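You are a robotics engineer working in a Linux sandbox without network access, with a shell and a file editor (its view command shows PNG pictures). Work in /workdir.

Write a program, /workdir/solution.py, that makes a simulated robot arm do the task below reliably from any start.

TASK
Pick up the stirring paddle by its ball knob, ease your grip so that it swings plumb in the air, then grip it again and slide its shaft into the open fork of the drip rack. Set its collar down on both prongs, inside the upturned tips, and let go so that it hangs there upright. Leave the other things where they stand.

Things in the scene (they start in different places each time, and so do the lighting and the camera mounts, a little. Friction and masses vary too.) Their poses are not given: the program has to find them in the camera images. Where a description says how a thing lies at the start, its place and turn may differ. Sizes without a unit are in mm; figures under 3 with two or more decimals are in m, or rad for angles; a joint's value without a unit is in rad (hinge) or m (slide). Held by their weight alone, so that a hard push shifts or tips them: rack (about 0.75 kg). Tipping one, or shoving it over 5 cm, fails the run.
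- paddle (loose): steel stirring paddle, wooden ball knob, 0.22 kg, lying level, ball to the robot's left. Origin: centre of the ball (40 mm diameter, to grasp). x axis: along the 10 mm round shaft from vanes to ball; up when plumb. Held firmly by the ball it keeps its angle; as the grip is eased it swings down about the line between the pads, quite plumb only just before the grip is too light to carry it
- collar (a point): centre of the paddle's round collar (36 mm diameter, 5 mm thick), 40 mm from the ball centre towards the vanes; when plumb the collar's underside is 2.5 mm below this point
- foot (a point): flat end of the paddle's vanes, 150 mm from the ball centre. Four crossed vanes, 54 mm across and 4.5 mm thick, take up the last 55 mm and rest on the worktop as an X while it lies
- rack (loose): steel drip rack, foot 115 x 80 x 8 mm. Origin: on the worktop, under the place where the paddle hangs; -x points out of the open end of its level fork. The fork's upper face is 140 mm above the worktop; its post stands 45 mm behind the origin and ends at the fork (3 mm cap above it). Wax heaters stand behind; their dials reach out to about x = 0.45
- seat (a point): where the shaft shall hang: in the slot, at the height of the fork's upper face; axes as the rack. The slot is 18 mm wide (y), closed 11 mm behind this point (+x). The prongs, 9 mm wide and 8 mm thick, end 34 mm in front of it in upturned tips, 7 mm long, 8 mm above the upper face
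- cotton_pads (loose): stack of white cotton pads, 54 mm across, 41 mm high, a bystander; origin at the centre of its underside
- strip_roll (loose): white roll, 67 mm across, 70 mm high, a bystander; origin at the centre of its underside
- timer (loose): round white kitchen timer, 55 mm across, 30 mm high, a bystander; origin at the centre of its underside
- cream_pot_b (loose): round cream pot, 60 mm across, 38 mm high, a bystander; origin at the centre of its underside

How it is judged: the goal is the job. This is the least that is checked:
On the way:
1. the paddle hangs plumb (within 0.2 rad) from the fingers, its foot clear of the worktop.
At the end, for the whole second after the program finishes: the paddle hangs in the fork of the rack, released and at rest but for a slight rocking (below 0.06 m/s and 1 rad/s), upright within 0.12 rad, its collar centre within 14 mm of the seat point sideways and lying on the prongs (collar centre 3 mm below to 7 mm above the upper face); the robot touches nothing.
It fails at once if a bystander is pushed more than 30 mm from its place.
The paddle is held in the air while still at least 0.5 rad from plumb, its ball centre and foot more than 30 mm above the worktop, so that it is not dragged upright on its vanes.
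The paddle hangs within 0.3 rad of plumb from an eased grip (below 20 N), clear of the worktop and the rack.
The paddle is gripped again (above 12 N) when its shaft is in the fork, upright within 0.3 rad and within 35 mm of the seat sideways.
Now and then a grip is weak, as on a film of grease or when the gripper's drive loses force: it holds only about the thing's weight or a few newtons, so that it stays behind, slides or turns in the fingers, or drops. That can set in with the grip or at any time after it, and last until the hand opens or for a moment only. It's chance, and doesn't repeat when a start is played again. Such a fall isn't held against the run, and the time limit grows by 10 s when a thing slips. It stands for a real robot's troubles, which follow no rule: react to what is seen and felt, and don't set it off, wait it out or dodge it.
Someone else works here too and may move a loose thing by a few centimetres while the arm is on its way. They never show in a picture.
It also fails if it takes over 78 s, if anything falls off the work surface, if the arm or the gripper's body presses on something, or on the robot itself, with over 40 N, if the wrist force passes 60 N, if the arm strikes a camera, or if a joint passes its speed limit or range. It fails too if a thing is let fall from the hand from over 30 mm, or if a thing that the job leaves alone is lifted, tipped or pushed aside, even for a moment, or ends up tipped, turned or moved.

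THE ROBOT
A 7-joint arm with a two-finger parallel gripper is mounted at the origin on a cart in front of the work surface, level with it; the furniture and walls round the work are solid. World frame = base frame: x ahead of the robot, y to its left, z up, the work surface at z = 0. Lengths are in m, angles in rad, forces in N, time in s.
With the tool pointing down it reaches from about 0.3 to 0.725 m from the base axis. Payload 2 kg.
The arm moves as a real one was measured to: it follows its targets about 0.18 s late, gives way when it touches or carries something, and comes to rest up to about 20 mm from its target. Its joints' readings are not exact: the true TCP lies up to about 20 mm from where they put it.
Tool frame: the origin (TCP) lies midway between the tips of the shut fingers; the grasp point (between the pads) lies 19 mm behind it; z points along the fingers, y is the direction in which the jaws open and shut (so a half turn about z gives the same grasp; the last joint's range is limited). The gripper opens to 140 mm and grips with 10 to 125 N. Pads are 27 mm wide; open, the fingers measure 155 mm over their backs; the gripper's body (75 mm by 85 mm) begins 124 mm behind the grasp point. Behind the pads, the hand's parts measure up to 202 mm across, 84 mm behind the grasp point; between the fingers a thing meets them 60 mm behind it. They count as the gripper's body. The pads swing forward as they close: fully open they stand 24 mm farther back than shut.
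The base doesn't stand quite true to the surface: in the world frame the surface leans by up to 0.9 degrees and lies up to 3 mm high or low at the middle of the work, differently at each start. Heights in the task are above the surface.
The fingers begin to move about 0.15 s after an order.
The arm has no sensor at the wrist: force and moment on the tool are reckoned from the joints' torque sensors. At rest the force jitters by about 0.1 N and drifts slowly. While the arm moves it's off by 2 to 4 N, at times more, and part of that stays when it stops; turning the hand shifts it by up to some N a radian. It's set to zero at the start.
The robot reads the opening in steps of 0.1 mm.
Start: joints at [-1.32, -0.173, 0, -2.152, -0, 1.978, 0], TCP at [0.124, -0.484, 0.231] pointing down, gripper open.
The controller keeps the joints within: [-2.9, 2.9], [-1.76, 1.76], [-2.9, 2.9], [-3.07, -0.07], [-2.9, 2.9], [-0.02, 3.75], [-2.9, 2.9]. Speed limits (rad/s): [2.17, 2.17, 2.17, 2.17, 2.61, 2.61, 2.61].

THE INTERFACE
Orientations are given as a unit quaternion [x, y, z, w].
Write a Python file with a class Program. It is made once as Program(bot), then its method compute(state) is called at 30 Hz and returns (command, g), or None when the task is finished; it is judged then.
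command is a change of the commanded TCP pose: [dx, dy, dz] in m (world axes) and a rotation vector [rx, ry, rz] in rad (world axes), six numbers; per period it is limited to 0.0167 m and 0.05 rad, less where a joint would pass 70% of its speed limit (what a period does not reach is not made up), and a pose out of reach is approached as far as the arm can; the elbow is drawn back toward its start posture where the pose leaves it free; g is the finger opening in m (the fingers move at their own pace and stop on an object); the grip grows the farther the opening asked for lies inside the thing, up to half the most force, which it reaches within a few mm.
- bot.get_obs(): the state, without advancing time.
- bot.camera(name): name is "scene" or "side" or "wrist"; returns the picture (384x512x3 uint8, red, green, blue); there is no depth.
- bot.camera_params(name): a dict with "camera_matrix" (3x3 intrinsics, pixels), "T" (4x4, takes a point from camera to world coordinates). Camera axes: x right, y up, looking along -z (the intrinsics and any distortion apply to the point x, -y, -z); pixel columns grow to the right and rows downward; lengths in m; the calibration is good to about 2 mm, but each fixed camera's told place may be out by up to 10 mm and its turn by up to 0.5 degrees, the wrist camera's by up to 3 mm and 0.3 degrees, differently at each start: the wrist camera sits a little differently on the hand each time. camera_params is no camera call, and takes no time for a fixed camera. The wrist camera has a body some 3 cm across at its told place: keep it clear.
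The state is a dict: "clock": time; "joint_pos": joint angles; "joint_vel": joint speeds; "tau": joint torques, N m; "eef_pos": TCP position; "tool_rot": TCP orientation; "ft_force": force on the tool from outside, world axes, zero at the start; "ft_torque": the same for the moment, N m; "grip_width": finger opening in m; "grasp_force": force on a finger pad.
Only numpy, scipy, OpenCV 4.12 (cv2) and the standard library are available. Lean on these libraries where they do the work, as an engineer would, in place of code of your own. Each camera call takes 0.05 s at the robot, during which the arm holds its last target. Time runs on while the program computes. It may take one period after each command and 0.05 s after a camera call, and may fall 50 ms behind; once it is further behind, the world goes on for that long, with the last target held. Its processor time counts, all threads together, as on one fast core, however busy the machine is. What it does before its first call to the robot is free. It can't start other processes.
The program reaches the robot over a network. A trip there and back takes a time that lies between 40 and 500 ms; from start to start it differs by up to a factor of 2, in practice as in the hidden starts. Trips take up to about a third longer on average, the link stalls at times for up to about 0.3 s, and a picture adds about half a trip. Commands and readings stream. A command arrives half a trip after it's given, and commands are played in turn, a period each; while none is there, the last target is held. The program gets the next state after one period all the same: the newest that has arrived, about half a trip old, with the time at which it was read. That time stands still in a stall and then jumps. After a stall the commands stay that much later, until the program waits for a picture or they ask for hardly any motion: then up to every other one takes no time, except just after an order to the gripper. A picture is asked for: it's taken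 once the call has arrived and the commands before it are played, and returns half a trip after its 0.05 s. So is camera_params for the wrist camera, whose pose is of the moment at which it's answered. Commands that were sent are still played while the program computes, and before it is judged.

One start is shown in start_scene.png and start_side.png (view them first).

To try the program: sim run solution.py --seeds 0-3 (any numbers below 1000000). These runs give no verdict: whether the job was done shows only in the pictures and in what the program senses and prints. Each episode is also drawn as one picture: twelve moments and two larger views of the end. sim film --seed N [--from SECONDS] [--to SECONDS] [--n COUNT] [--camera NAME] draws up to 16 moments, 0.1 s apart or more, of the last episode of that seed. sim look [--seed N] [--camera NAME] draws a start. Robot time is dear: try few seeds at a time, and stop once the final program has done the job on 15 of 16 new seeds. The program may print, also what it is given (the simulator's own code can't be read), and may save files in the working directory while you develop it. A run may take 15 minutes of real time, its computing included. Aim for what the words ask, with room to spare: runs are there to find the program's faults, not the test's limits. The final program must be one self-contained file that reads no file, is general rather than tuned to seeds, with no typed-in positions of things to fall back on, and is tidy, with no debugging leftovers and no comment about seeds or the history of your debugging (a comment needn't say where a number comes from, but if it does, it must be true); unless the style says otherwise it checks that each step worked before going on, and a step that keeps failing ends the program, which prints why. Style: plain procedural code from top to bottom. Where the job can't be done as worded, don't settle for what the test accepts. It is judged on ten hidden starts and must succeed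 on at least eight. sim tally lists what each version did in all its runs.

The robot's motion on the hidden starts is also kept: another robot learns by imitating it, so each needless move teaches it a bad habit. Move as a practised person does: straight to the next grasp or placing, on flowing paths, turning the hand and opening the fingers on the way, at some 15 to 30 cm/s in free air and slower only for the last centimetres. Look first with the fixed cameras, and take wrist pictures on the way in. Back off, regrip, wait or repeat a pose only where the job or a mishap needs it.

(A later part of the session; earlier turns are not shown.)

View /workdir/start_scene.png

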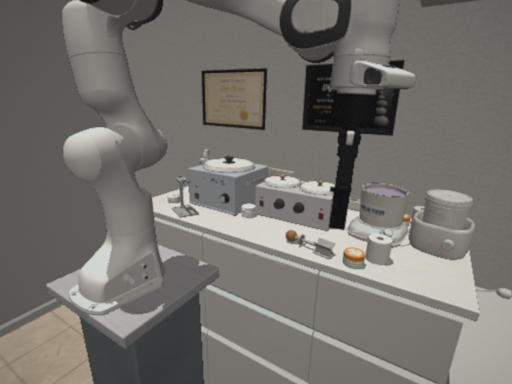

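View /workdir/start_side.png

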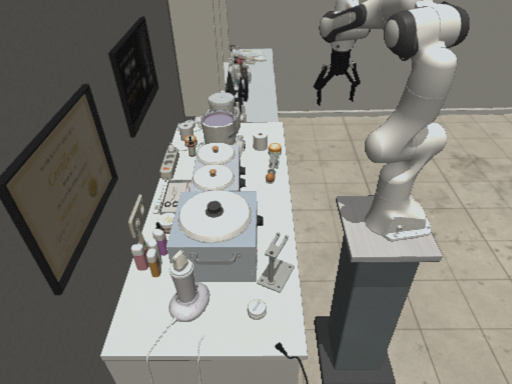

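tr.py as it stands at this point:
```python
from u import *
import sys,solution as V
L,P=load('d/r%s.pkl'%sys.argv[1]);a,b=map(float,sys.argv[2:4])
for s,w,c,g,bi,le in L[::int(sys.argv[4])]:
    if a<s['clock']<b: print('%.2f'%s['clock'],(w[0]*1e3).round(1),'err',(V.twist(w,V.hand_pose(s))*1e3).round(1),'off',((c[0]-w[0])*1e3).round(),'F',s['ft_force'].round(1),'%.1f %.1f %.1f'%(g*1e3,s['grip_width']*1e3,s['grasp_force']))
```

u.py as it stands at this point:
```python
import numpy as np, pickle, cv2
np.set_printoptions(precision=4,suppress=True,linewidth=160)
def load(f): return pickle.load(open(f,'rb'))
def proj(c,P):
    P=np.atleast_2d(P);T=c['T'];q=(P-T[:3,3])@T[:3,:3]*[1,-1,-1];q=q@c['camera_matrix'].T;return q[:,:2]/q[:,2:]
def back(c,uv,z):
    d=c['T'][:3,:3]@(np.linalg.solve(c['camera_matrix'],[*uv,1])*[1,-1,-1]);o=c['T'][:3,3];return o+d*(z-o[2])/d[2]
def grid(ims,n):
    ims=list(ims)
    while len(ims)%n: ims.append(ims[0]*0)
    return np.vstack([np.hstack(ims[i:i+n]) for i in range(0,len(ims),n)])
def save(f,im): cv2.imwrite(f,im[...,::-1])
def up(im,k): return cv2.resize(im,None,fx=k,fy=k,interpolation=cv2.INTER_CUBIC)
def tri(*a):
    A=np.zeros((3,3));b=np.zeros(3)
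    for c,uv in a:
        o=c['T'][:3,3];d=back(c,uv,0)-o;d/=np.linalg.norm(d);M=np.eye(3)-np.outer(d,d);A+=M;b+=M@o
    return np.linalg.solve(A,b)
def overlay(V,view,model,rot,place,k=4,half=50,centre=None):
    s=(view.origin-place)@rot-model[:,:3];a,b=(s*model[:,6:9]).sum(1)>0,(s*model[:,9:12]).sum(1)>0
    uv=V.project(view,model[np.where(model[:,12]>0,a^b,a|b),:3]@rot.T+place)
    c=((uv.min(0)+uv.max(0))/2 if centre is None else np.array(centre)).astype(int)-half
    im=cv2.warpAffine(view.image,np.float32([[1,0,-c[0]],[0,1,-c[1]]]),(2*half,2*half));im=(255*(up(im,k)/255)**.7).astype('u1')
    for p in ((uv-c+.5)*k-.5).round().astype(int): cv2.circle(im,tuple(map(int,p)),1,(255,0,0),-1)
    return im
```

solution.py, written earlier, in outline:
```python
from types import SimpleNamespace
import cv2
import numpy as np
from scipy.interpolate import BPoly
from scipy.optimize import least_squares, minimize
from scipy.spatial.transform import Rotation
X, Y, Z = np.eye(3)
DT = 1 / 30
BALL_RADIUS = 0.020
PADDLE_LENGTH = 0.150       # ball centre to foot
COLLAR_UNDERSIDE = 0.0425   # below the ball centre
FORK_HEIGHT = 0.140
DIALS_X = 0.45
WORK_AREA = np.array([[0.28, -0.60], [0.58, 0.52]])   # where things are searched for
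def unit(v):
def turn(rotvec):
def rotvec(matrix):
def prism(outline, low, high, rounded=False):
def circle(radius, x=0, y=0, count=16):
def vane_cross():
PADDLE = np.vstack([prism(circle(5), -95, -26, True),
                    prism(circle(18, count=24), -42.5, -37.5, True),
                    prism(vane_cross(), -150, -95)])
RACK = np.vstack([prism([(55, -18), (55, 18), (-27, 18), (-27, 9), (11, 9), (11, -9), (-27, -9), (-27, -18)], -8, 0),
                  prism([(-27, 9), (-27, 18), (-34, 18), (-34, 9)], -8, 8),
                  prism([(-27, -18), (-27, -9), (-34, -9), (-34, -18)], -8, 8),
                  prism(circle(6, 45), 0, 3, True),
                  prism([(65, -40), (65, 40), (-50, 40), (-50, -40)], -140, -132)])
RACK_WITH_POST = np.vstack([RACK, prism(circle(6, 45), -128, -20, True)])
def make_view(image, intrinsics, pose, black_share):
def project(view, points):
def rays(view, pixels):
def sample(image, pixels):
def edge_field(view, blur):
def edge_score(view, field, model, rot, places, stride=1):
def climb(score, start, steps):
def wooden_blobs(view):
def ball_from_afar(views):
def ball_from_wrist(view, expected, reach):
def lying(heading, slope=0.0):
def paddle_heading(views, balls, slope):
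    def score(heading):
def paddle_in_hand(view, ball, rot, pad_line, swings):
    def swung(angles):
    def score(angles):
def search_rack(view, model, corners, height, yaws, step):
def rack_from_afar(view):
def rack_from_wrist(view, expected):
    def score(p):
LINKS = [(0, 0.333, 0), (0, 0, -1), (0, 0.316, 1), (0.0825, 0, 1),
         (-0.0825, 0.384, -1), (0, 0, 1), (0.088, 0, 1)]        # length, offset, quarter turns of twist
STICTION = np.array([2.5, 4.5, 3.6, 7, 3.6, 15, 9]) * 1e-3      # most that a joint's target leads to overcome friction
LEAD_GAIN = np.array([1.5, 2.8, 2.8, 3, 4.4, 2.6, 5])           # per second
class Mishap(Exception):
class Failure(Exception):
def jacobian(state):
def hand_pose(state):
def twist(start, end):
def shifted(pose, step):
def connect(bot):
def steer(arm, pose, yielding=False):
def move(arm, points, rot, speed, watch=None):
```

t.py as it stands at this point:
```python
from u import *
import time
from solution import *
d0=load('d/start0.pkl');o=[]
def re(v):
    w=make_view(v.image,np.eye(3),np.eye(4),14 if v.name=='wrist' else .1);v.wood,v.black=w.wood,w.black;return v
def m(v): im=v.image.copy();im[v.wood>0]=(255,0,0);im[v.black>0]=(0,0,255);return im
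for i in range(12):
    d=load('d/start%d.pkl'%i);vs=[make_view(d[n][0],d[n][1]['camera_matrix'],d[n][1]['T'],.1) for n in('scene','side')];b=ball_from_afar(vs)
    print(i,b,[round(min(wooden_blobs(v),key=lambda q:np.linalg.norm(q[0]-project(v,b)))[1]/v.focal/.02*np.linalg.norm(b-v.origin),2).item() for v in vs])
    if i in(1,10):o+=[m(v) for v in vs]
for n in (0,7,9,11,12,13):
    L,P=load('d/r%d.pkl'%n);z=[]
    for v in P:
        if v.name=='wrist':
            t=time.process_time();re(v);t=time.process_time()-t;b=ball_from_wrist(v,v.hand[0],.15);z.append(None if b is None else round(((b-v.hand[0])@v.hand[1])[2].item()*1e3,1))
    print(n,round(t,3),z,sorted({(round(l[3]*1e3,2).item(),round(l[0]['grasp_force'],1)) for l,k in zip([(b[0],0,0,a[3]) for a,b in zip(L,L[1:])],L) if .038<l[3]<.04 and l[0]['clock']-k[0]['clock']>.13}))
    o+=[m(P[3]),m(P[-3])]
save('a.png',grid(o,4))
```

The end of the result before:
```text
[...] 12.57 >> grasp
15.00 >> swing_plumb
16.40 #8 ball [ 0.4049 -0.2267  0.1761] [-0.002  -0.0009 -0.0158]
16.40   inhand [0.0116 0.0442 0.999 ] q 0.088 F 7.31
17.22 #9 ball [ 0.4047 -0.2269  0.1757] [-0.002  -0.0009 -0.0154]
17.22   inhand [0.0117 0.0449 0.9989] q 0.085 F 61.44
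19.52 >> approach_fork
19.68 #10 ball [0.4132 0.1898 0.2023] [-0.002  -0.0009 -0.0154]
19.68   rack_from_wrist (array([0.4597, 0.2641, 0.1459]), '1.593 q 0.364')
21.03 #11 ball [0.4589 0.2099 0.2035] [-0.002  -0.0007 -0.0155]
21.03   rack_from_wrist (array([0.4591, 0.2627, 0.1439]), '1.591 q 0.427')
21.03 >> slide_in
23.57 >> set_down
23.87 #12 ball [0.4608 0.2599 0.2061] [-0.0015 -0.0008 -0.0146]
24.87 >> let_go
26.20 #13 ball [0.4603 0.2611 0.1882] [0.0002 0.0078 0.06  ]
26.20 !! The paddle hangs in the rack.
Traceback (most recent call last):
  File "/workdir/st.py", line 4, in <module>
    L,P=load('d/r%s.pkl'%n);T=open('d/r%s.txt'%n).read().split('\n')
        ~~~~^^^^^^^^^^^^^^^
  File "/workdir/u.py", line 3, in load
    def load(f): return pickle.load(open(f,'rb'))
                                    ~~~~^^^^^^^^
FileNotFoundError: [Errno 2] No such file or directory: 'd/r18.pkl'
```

```bash
cd /workdir; sim film --seed 18 --from 2 --to 6.7 --n 12 --camera wrist; cat d/r16.txt | head -14; python3 tr.py 16 3.5 8 3; python3 tr.py 9 8 10.6 1 | awk '{print $1,$(NF-2),$(NF-1),$NF}' | paste - - - - -; cp $(ls -t pics/*|head -1) a.png
```

View /workdir/a.png

```text
picture: /workdir/pics/part_0_18.png
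0.06 afar [ 0.4714 -0.2421  0.0249]
0.06   heading [1.5878 0.3498]
0.06   rack_from_afar (array([0.4377, 0.2314, 0.14  ]), '1.301 q 0.332')
0.06 >> grasp
3.13 #2 ball [ 0.4914 -0.2574  0.0275] [ 0.0199 -0.0256  0.1004]
3.13   heading [1.5887 0.2071]
4.32 #3 ball [ 0.4901 -0.2583  0.03  ] [0.0005 0.0002 0.0317]
4.32   heading [1.5906 0.1193]
7.02 >> lift
8.17 #4 ball [ 0.4663 -0.2582  0.0782] [-0.0019  0.0008 -0.0121]
8.17   inhand [0.0266 0.9996 0.0004] q 0.100 F 61.46
10.23 >> swing_plumb
11.81 #5 ball [ 0.4024 -0.2281  0.1811] [-0.0033  0.0009 -0.0118]
11.81   inhand [ 0.0268 -0.0125  0.9996] q 0.108 F 6.88
3.52 [ 469.  -253.5   74.3] err [-30.6  10.1  34.1 -15.9   7.3  12.2] off [10. -4.  6.] F [-1.2 -0.2 -0.2] 56.0 56.0 0.0
3.63 [ 476.  -256.2   65. ] err [-31.   10.1  42.4 -23.7  -0.7  13.1] off [10. -3.  6.] F [-1.1 -0.2  0.8] 56.0 56.0 0.0
3.73 [ 479.6 -257.4   59.7] err [-26.7   8.7  41.8 -27.7  -4.5  13.9] off [10. -3.  6.] F [ 0.4 -1.9  2. ] 56.0 56.0 0.0
3.83 [ 479.8 -257.4   59.3] err [-18.2   6.1  32.5 -27.1  -5.1  12.8] off [ 9. -3.  6.] F [-1.4 -1.9  1.7] 56.0 56.0 0.0
3.93 [ 479.8 -257.4   59.3] err [-10.3   3.8  21.  -22.4  -3.   10. ] off [ 9. -3.  6.] F [-0.9 -1.5  0.5] 56.0 56.0 0.0
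4.03 [ 479.8 -257.4   59.3] err [ -4.6   2.2  10.3 -15.8   1.    6.7] off [ 9. -3.  5.] F [-0.9 -0.2 -0.3] 56.0 56.0 0.0
4.35 [ 480.1 -257.5   58.6] err [-0.4  0.1  1.2 -4.9  5.8 -0.2] off [ 9. -3.  5.] F [-2.  -0.5 -0.8] 56.0 56.0 0.3
4.44 [ 481.1 -257.6   55.4] err [-1.5  0.3  4.4 -4.7  5.7 -0.5] off [ 9. -3.  5.] F [-2.2 -0.9 -0.7] 56.0 56.0 0.5
4.55 [ 482.9 -257.8   50.3] err [-3.2  0.5  9.5 -4.4  5.6 -1.1] off [ 9. -3.  5.] F [-2.1 -1.1 -0.9] 56.0 56.0 0.5
4.65 [ 485.1 -258.    44.1] err [-5.4  0.9 15.6 -3.1  5.1 -3. ] off [ 9. -3.  5.] F [-2.9 -1.5 -0.6] 56.0 56.0 0.7
4.74 [ 487.4 -258.1   37.5] err [-7.6  1.1 21.8 -1.6  3.9 -5.1] off [ 9. -3.  5.] F [-4.  -1.1  2. ] 56.0 56.0 1.2
4.84 [ 489.7 -258.2   31.2] err [-9.3  1.1 27.2 -1.1  1.  -5.3] off [ 9. -3.  5.] F [-5.1 -2.2  1.3] 56.0 56.0 1.9
4.95 [ 491.5 -258.3   26.2] err [-10.3   0.4  28.7  -2.4  -2.   -6.7] off [ 9. -3.  5.] F [-2.4 -2.4  0.4] 56.0 56.0 0.2
5.05 [ 492.6 -258.3   23. ] err [-9.1  0.8 25.4 -3.7 -3.3 -6.9] off [ 9. -3.  5.] F [-1.5 -1.6  0.1] 56.0 56.0 0.2
5.15 [ 492.9 -258.3   22.3] err [-6.8  1.5 18.3 -3.1 -2.4 -6. ] off [ 8. -3.  5.] F [-1.3 -1.1  0.6] 56.0 56.0 0.0
5.25 [ 492.9 -258.3   22.3] err [-5.7  1.3 12.1 -2.7 -0.4 -4.8] off [ 8. -4.  5.] F [-3.9  0.7  4.8] 56.0 56.0 1.5
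5.35 [ 492.9 -258.3   22.3] err [-5.5  0.7  8.6 -1.7  0.7 -4.5] off [ 8. -4.  5.] F [-5.2 -0.   6.6] 56.0 56.0 2.3
5.45 [ 492.9 -258.3   22.3] err [-5.3  0.4  7.2 -0.9  1.2 -3.9] off [ 9. -4.  4.] F [-4.8  0.   7.6] 56.0 56.0 2.5
5.55 [ 492.9 -258.3   22.3] err [-5.2  0.3  7.2 -1.1  1.1 -3.3] off [10. -4.  4.] F [-4.9  0.3  7.6] 56.0 56.0 2.6
5.65 [ 492.9 -258.3   22.3] err [-5.2  0.3  7.2 -1.2  1.  -3.2] off [11. -4.  3.] F [-4.9  0.5  7.5] 56.0 56.0 2.6
5.75 [ 492.9 -258.3   22.3] err [-5.2  0.3  7.2 -1.2  1.  -3.2] off [12. -4.  2.] F [-5.   0.5  7.5] 56.0 56.0 2.6
5.85 [ 492.9 -258.3   22.3] err [-5.2  0.3  7.2 -1.4  1.  -2.8] off [12. -4.  1.] F [-5.4  0.4  7.5] 56.0 56.0 2.8
5.95 [ 492.9 -258.3   22.3] err [-5.1  0.3  7.2 -1.4  1.  -2.4] off [13. -4. -1.] F [-6.   0.4  8.2] 56.0 56.0 3.1
6.05 [ 492.9 -258.3   22.3] err [-5.   0.3  7.  -1.3  0.7 -1.8] off [14. -4. -2.] F [-6.8  1.   9. ] 56.0 56.0 3.5
6.15 [ 492.9 -258.3   22.3] err [-5.   0.3  6.9 -1.1  0.3 -1.2] off [15. -4. -3.] F [-7.6  1.  10. ] 56.0 56.0 3.9
6.25 [ 492.9 -258.3   22.3] err [-4.9  0.2  6.8 -0.9  0.  -0.7] off [16. -4. -4.] F [-8.8  0.9 10.7] 56.0 56.0 4.3
6.35 [ 492.9 -258.3   22.3] err [-4.8  0.2  6.6 -0.7 -0.3 -0.1] off [17. -4. -5.] F [-9.7  1.  11.5] 54.3 56.0 4.6
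6.45 [ 492.9 -258.3   22.3] err [-4.6  0.2  6.4 -0.5 -0.5  0.4] off [17. -4. -5.] F [-10.9   1.2  12.5] 49.1 56.0 5.1
6.55 [ 492.9 -258.3   22.3] err [-4.6  0.1  6.3 -0.5 -0.7  0.9] off [17. -4. -5.] F [-10.9   1.6  12.7] 43.9 56.0 5.2
6.65 [ 492.9 -258.3   22.3] err [-4.1 -0.1  5.9 -0.8 -0.9  1. ] off [17. -4. -5.] F [-5.1 -1.1  4.5] 38.7 54.4 2.1
6.75 [ 492.9 -258.3   22.3] err [-0.4 -0.8  3.  -2.7 -1.9  0.9] off [17. -4. -5.] F [-1.1 -2.   1.3] 33.5 49.3 0.4
6.84 [ 492.9 -258.3   22.3] err [ 3.4 -0.8 -0.9 -2.6 -1.3  2.1] off [17. -4. -5.] F [-1.8 -1.6  1. ] 30.0 44.2 0.2
6.95 [ 492.9 -258.3   22.3] err [ 5.5 -0.8 -4.5 -1.   0.5  2.6] off [17. -4. -5.] F [-20.8   6.2  29.8] 30.0 39.2 17.6
7.05 [ 492.8 -258.3   24.9] err [ 5.9 -1.2 -6.4 -0.9 -0.4  1.6] off [10. -1. -5.] F [-3.4 -0.7  4.9] 30.0 35.7 60.8
7.15 [ 490.7 -258.3   35.8] err [  8.   -1.2 -17.4  -0.8  -0.4   1.6] off [ 4.  5. -9.] F [-4.2 -0.4  6. ] 30.0 35.7 61.8
7.24 [ 485.  -258.3   51. ] err [ 13.7  -1.2 -32.6  -0.8  -0.4   1.6] off [ 3.  5. -9.] F [-4.2 -0.3  5.9] 30.0 35.7 61.7
7.35 [ 477.4 -258.3   66.2] err [ 21.2  -1.3 -47.8  -0.5  -0.3   1.4] off [ 2.  5. -9.] F [-1.6 -0.5  3.8] 30.0 35.7 62.1
7.45 [ 470.7 -258.3   77.7] err [ 27.1  -1.4 -58.3   1.6   1.1   2. ] off [ 0.  3. -9.] F [-0.4 -0.1 -0.6] 30.0 35.6 61.4
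7.55 [ 467.9 -258.3   82.3] err [ 27.3  -2.  -57.8   8.    6.1   2.9] off [-0.  3. -9.] F [-0.5 -1.8 -2.6] 30.0 35.6 61.4
7.65 [ 467.9 -258.3   82.3] err [ 22.1  -3.4 -47.5  14.3   9.8   1.6] off [-0.  3. -9.] F [-0.7 -0.7 -3.6] 30.0 35.6 61.5
7.75 [ 467.9 -258.3   82.3] err [ 15.6  -5.5 -34.   15.7   8.5  -1.5] off [ 0.  4. -9.] F [-1.1 -1.1 -1.9] 30.0 35.6 61.5
7.85 [ 467.9 -258.3   82.3] err [ 10.1  -6.3 -22.1  13.9   3.8  -4.3] off [ 1.  5. -9.] F [ 0.1 -2.6 -1.3] 30.0 35.6 61.5
8.02 30.0 35.5 61.6	8.05 30.0 35.5 61.6	8.08 30.0 35.5 61.6	8.12 30.0 35.5 61.6	8.15 30.0 35.5 61.6
8.18 36.5 35.5 61.6	8.22 36.6 35.5 61.6	8.25 36.7 35.5 61.6	8.28 36.8 35.5 61.6	8.31 36.9 35.5 61.6
8.35 37.0 35.5 61.7	8.38 37.0 35.5 61.6	8.41 37.1 35.5 61.7	8.45 37.2 36.7 39.4	8.48 37.3 37.0 36.6
8.52 37.4 37.0 35.3	8.55 37.4 37.1 34.1	8.57 37.5 37.1 33.1	8.62 37.6 37.3 31.9	8.65 37.7 37.3 30.7
8.68 37.8 37.4 29.6	8.72 37.9 37.4 28.5	8.75 37.9 37.5 27.4	8.78 38.0 37.5 26.3	8.82 38.1 37.7 25.2
8.85 38.2 37.7 24.1	8.88 38.3 37.8 23.1	8.92 38.3 37.8 22.0	8.95 38.4 37.9 20.9	8.98 38.5 37.9 19.8
9.02 38.6 38.1 18.7	9.05 38.7 38.2 17.6	9.07 38.8 38.2 16.7	9.12 38.8 38.4 15.6	9.15 38.9 38.4 14.6
9.18 39.0 38.5 13.6	9.22 39.0 38.5 12.6	9.25 39.0 38.6 11.7	9.28 39.0 38.6 10.8	9.32 39.0 38.8 10.0
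9.35 39.0 38.8 9.1	9.38 39.0 38.9 8.3	9.42 38.7 38.9 7.5	9.70 38.4 39.1 6.6	9.73 38.1 39.1 6.6
9.77 37.8 39.1 6.6	9.80 37.5 39.1 6.6	9.83 37.2 39.1 6.6	9.87 36.8 39.1 6.6	9.90 36.5 39.1 7.1
9.93 36.2 38.9 7.5	9.97 35.9 38.6 11.3	10.00 35.6 38.4 13.9	10.03 35.3 38.2 16.7	10.06 35.0 38.1 17.9
10.09 30.0 37.9 20.6	10.13 30.0 37.7 23.6	10.17 30.0 37.5 26.5	10.20 30.0 37.4 28.8	10.23 30.0 37.4 28.7
10.27 30.0 37.9 20.4	10.47 30.0 34.8 62.1	10.50 30.0 34.8 62.1	10.53 30.0 34.8 62.1	10.57 30.0 34.8 62.1
```

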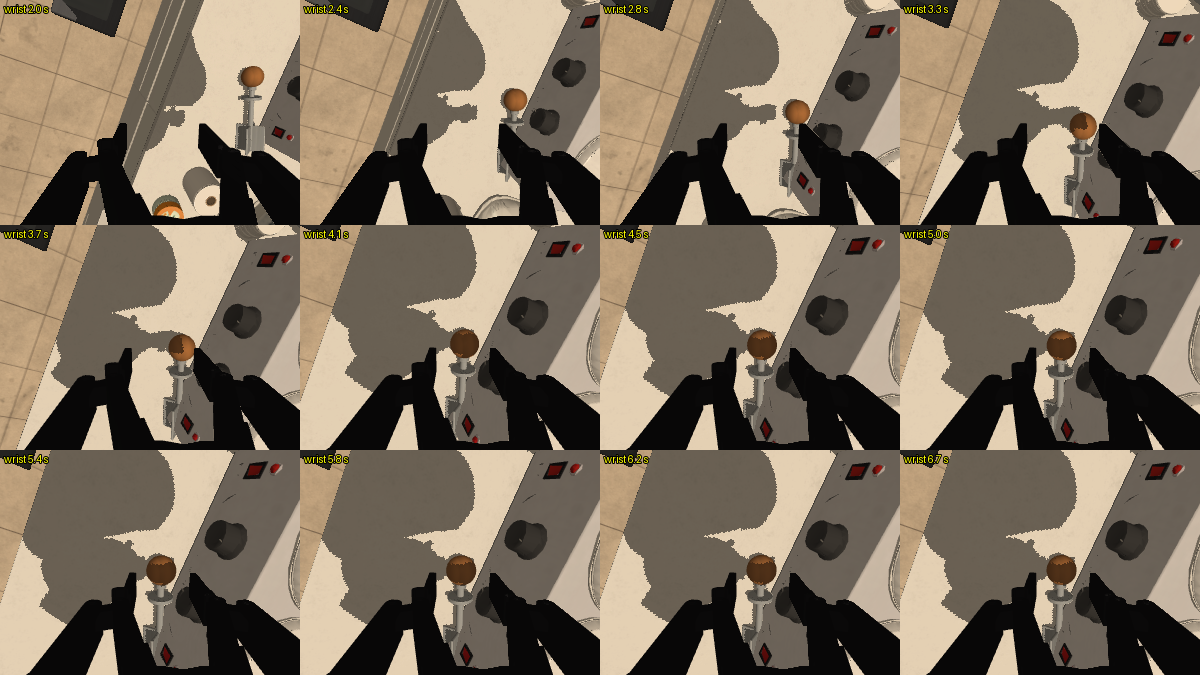

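```bash
cd /workdir; cat > t.py <<'E'
from u import *
import solution as V
from solution import *
d0=load('d/start0.pkl')
def heater(h,z0,z1,dy,dz,dl,r):
    m=np.vstack([prism([(-h,z0),(h,z0),(h,z1),(-h,z1)],-60,0)]+[prism(circle(r,k*dy,dz),6,dl,True) for k in(-1,1)]+[prism(circle(r+4,k*dy,dz),0,4,True) for k in(-1,1)])
    return m
ROT=np.c_[-Y,Z,-X]
vs=[]
for n in (0,7,9,11,12,13,14,15,16,17):
    L,P=load('d/r%d.pkl'%n)
    for v in (P[0],P[2]):
        z=0 if v.name=='scene' else ball_from_wrist(P[3],P[3].hand[0],.1)[2]-.02 if n not in(0,7,12) else {0:.005,7:.004,12:0}[n]
        v.black=v.black*0 if v.name=='scene' else v.black*(np.arange(384)>200)[:,None].astype('u1');vs.append([v,edge_field(v,1.5 if v.name=='wrist' else .8),np.array([.532,-.19,z,0]),n])
dim=np.array([148,0,128,40,78,30,15.])
sc=lambda v,m,p:edge_score(v[0],v[1],m,turn(Z*p[3])@ROT,p[:3])[0]
for it in range(3):
    m=heater(*dim)
    for v in vs:
        g=np.mgrid[-.025:.025:.002,-.035:.035:.002,0:1].reshape(3,-1).T+v[2][:3];v[2][:3]=g[edge_score(v[0],v[1],m,ROT,g).argmax()]
        v[2],q=climb(lambda p:sc(v,m,p),v[2],np.array([.002,.002,.002*(v[0].name=='wrist'),.01]))
        if it==2:print(v[3],v[0].name,v[2],round(q,3))
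    for k in range(7):
        c=[dim+np.eye(7)[k]*e for e in np.arange(-8,8.1,1)];dim=max(c,key=lambda d:(lambda m:sum(sc(v,m,v[2]) for v in vs))(heater(*d)))
    print(dim)
save('a.png',grid([overlay(V,v[0],m,turn(Z*v[2][3])@ROT,v[2][:3],*((4,48) if v[0].name=='scene' else (1,192,(330,192)))) for v in vs],5))
for i in range(12):
    d=load('d/start%d.pkl'%i);im,c=d['wrist'];v=make_view(im,c['camera_matrix'],c['T'],14);p,r=hand_pose(d['obs']);A=[];b=[]
    for sd in(1,-1):
        tip=p+r@[-.0135,sd*.07,-.024];u,w=project(v,tip).round().astype(int);rows,cols=np.nonzero(v.black[w-14:w+14,u-14:u+15]);px=[u-14+sd*((sd*cols[rows<rows.min()+4]).max()+.5),w-14+rows.min()-.5]
        M=np.cross(np.eye(3),rays(v,px));A.append(M);b.append(M@(tip-v.origin))
    print(i,(np.linalg.lstsq(np.vstack(A),np.hstack(b),rcond=None)[0]@r*1e3).round(1))
E
python3 t.py
```

View /workdir/a.png

```text
[148.   2. 128.  40.  77.  29.  16.]
[148.   3. 128.  40.  77.  28.  17.]
0 scene [ 0.55   -0.1863  0.      0.0726] 0.407
0 wrist [ 0.5444 -0.2001 -0.0007  0.026 ] 0.193
7 scene [ 0.5282 -0.1897  0.      0.1341] 0.422
7 wrist [ 0.5386 -0.1977  0.0051  0.0576] 0.157
9 scene [ 0.5415 -0.1787  0.      0.084 ] 0.459
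9 wrist [ 0.5456 -0.1952 -0.002   0.0404] 0.185
11 scene [ 0.5147 -0.1918  0.      0.148 ] 0.418
11 wrist [ 0.545  -0.2034 -0.0131  0.0294] 0.132
12 scene [ 0.5396 -0.1863  0.      0.0477] 0.478
12 wrist [ 0.547  -0.1965 -0.0062  0.0277] 0.069
13 scene [ 0.5393 -0.1853  0.      0.0691] 0.495
13 wrist [ 0.5475 -0.1947 -0.0046  0.0301] 0.084
14 scene [ 0.5448 -0.173   0.      0.0776] 0.439
14 wrist [ 0.5456 -0.2008 -0.0103  0.0362] 0.124
15 scene [ 0.5225 -0.2012  0.      0.0259] 0.461
15 wrist [ 0.5405 -0.2    -0.0083  0.0257] 0.111
16 scene [ 0.5369 -0.1838  0.      0.0616] 0.457
16 wrist [ 0.5438 -0.1983  0.0013  0.0376] 0.201
17 scene [ 0.5429 -0.1741  0.      0.0988] 0.422
17 wrist [ 0.5427 -0.1984 -0.0067  0.023 ] 0.158
[148.   4. 128.  40.  76.  27.  17.]
0 [-1.7  0.1  1.8]
1 [-1.2 -2.6  1.7]
2 [-2.4  0.2  0.3]
3 [ 0.1 -0.6  3.1]
4 [ 0.3 -0.6 -1.1]
5 [2.1 0.4 0.2]
6 [-0.2  0.2  3.9]
7 [-0.4 -1.3  2.4]
8 [-0.9 -1.3  2.5]
9 [0.1 0.8 2.2]
10 [-1.6 -2.5  0.1]
11 [-2.4  0.7  0.3]
```

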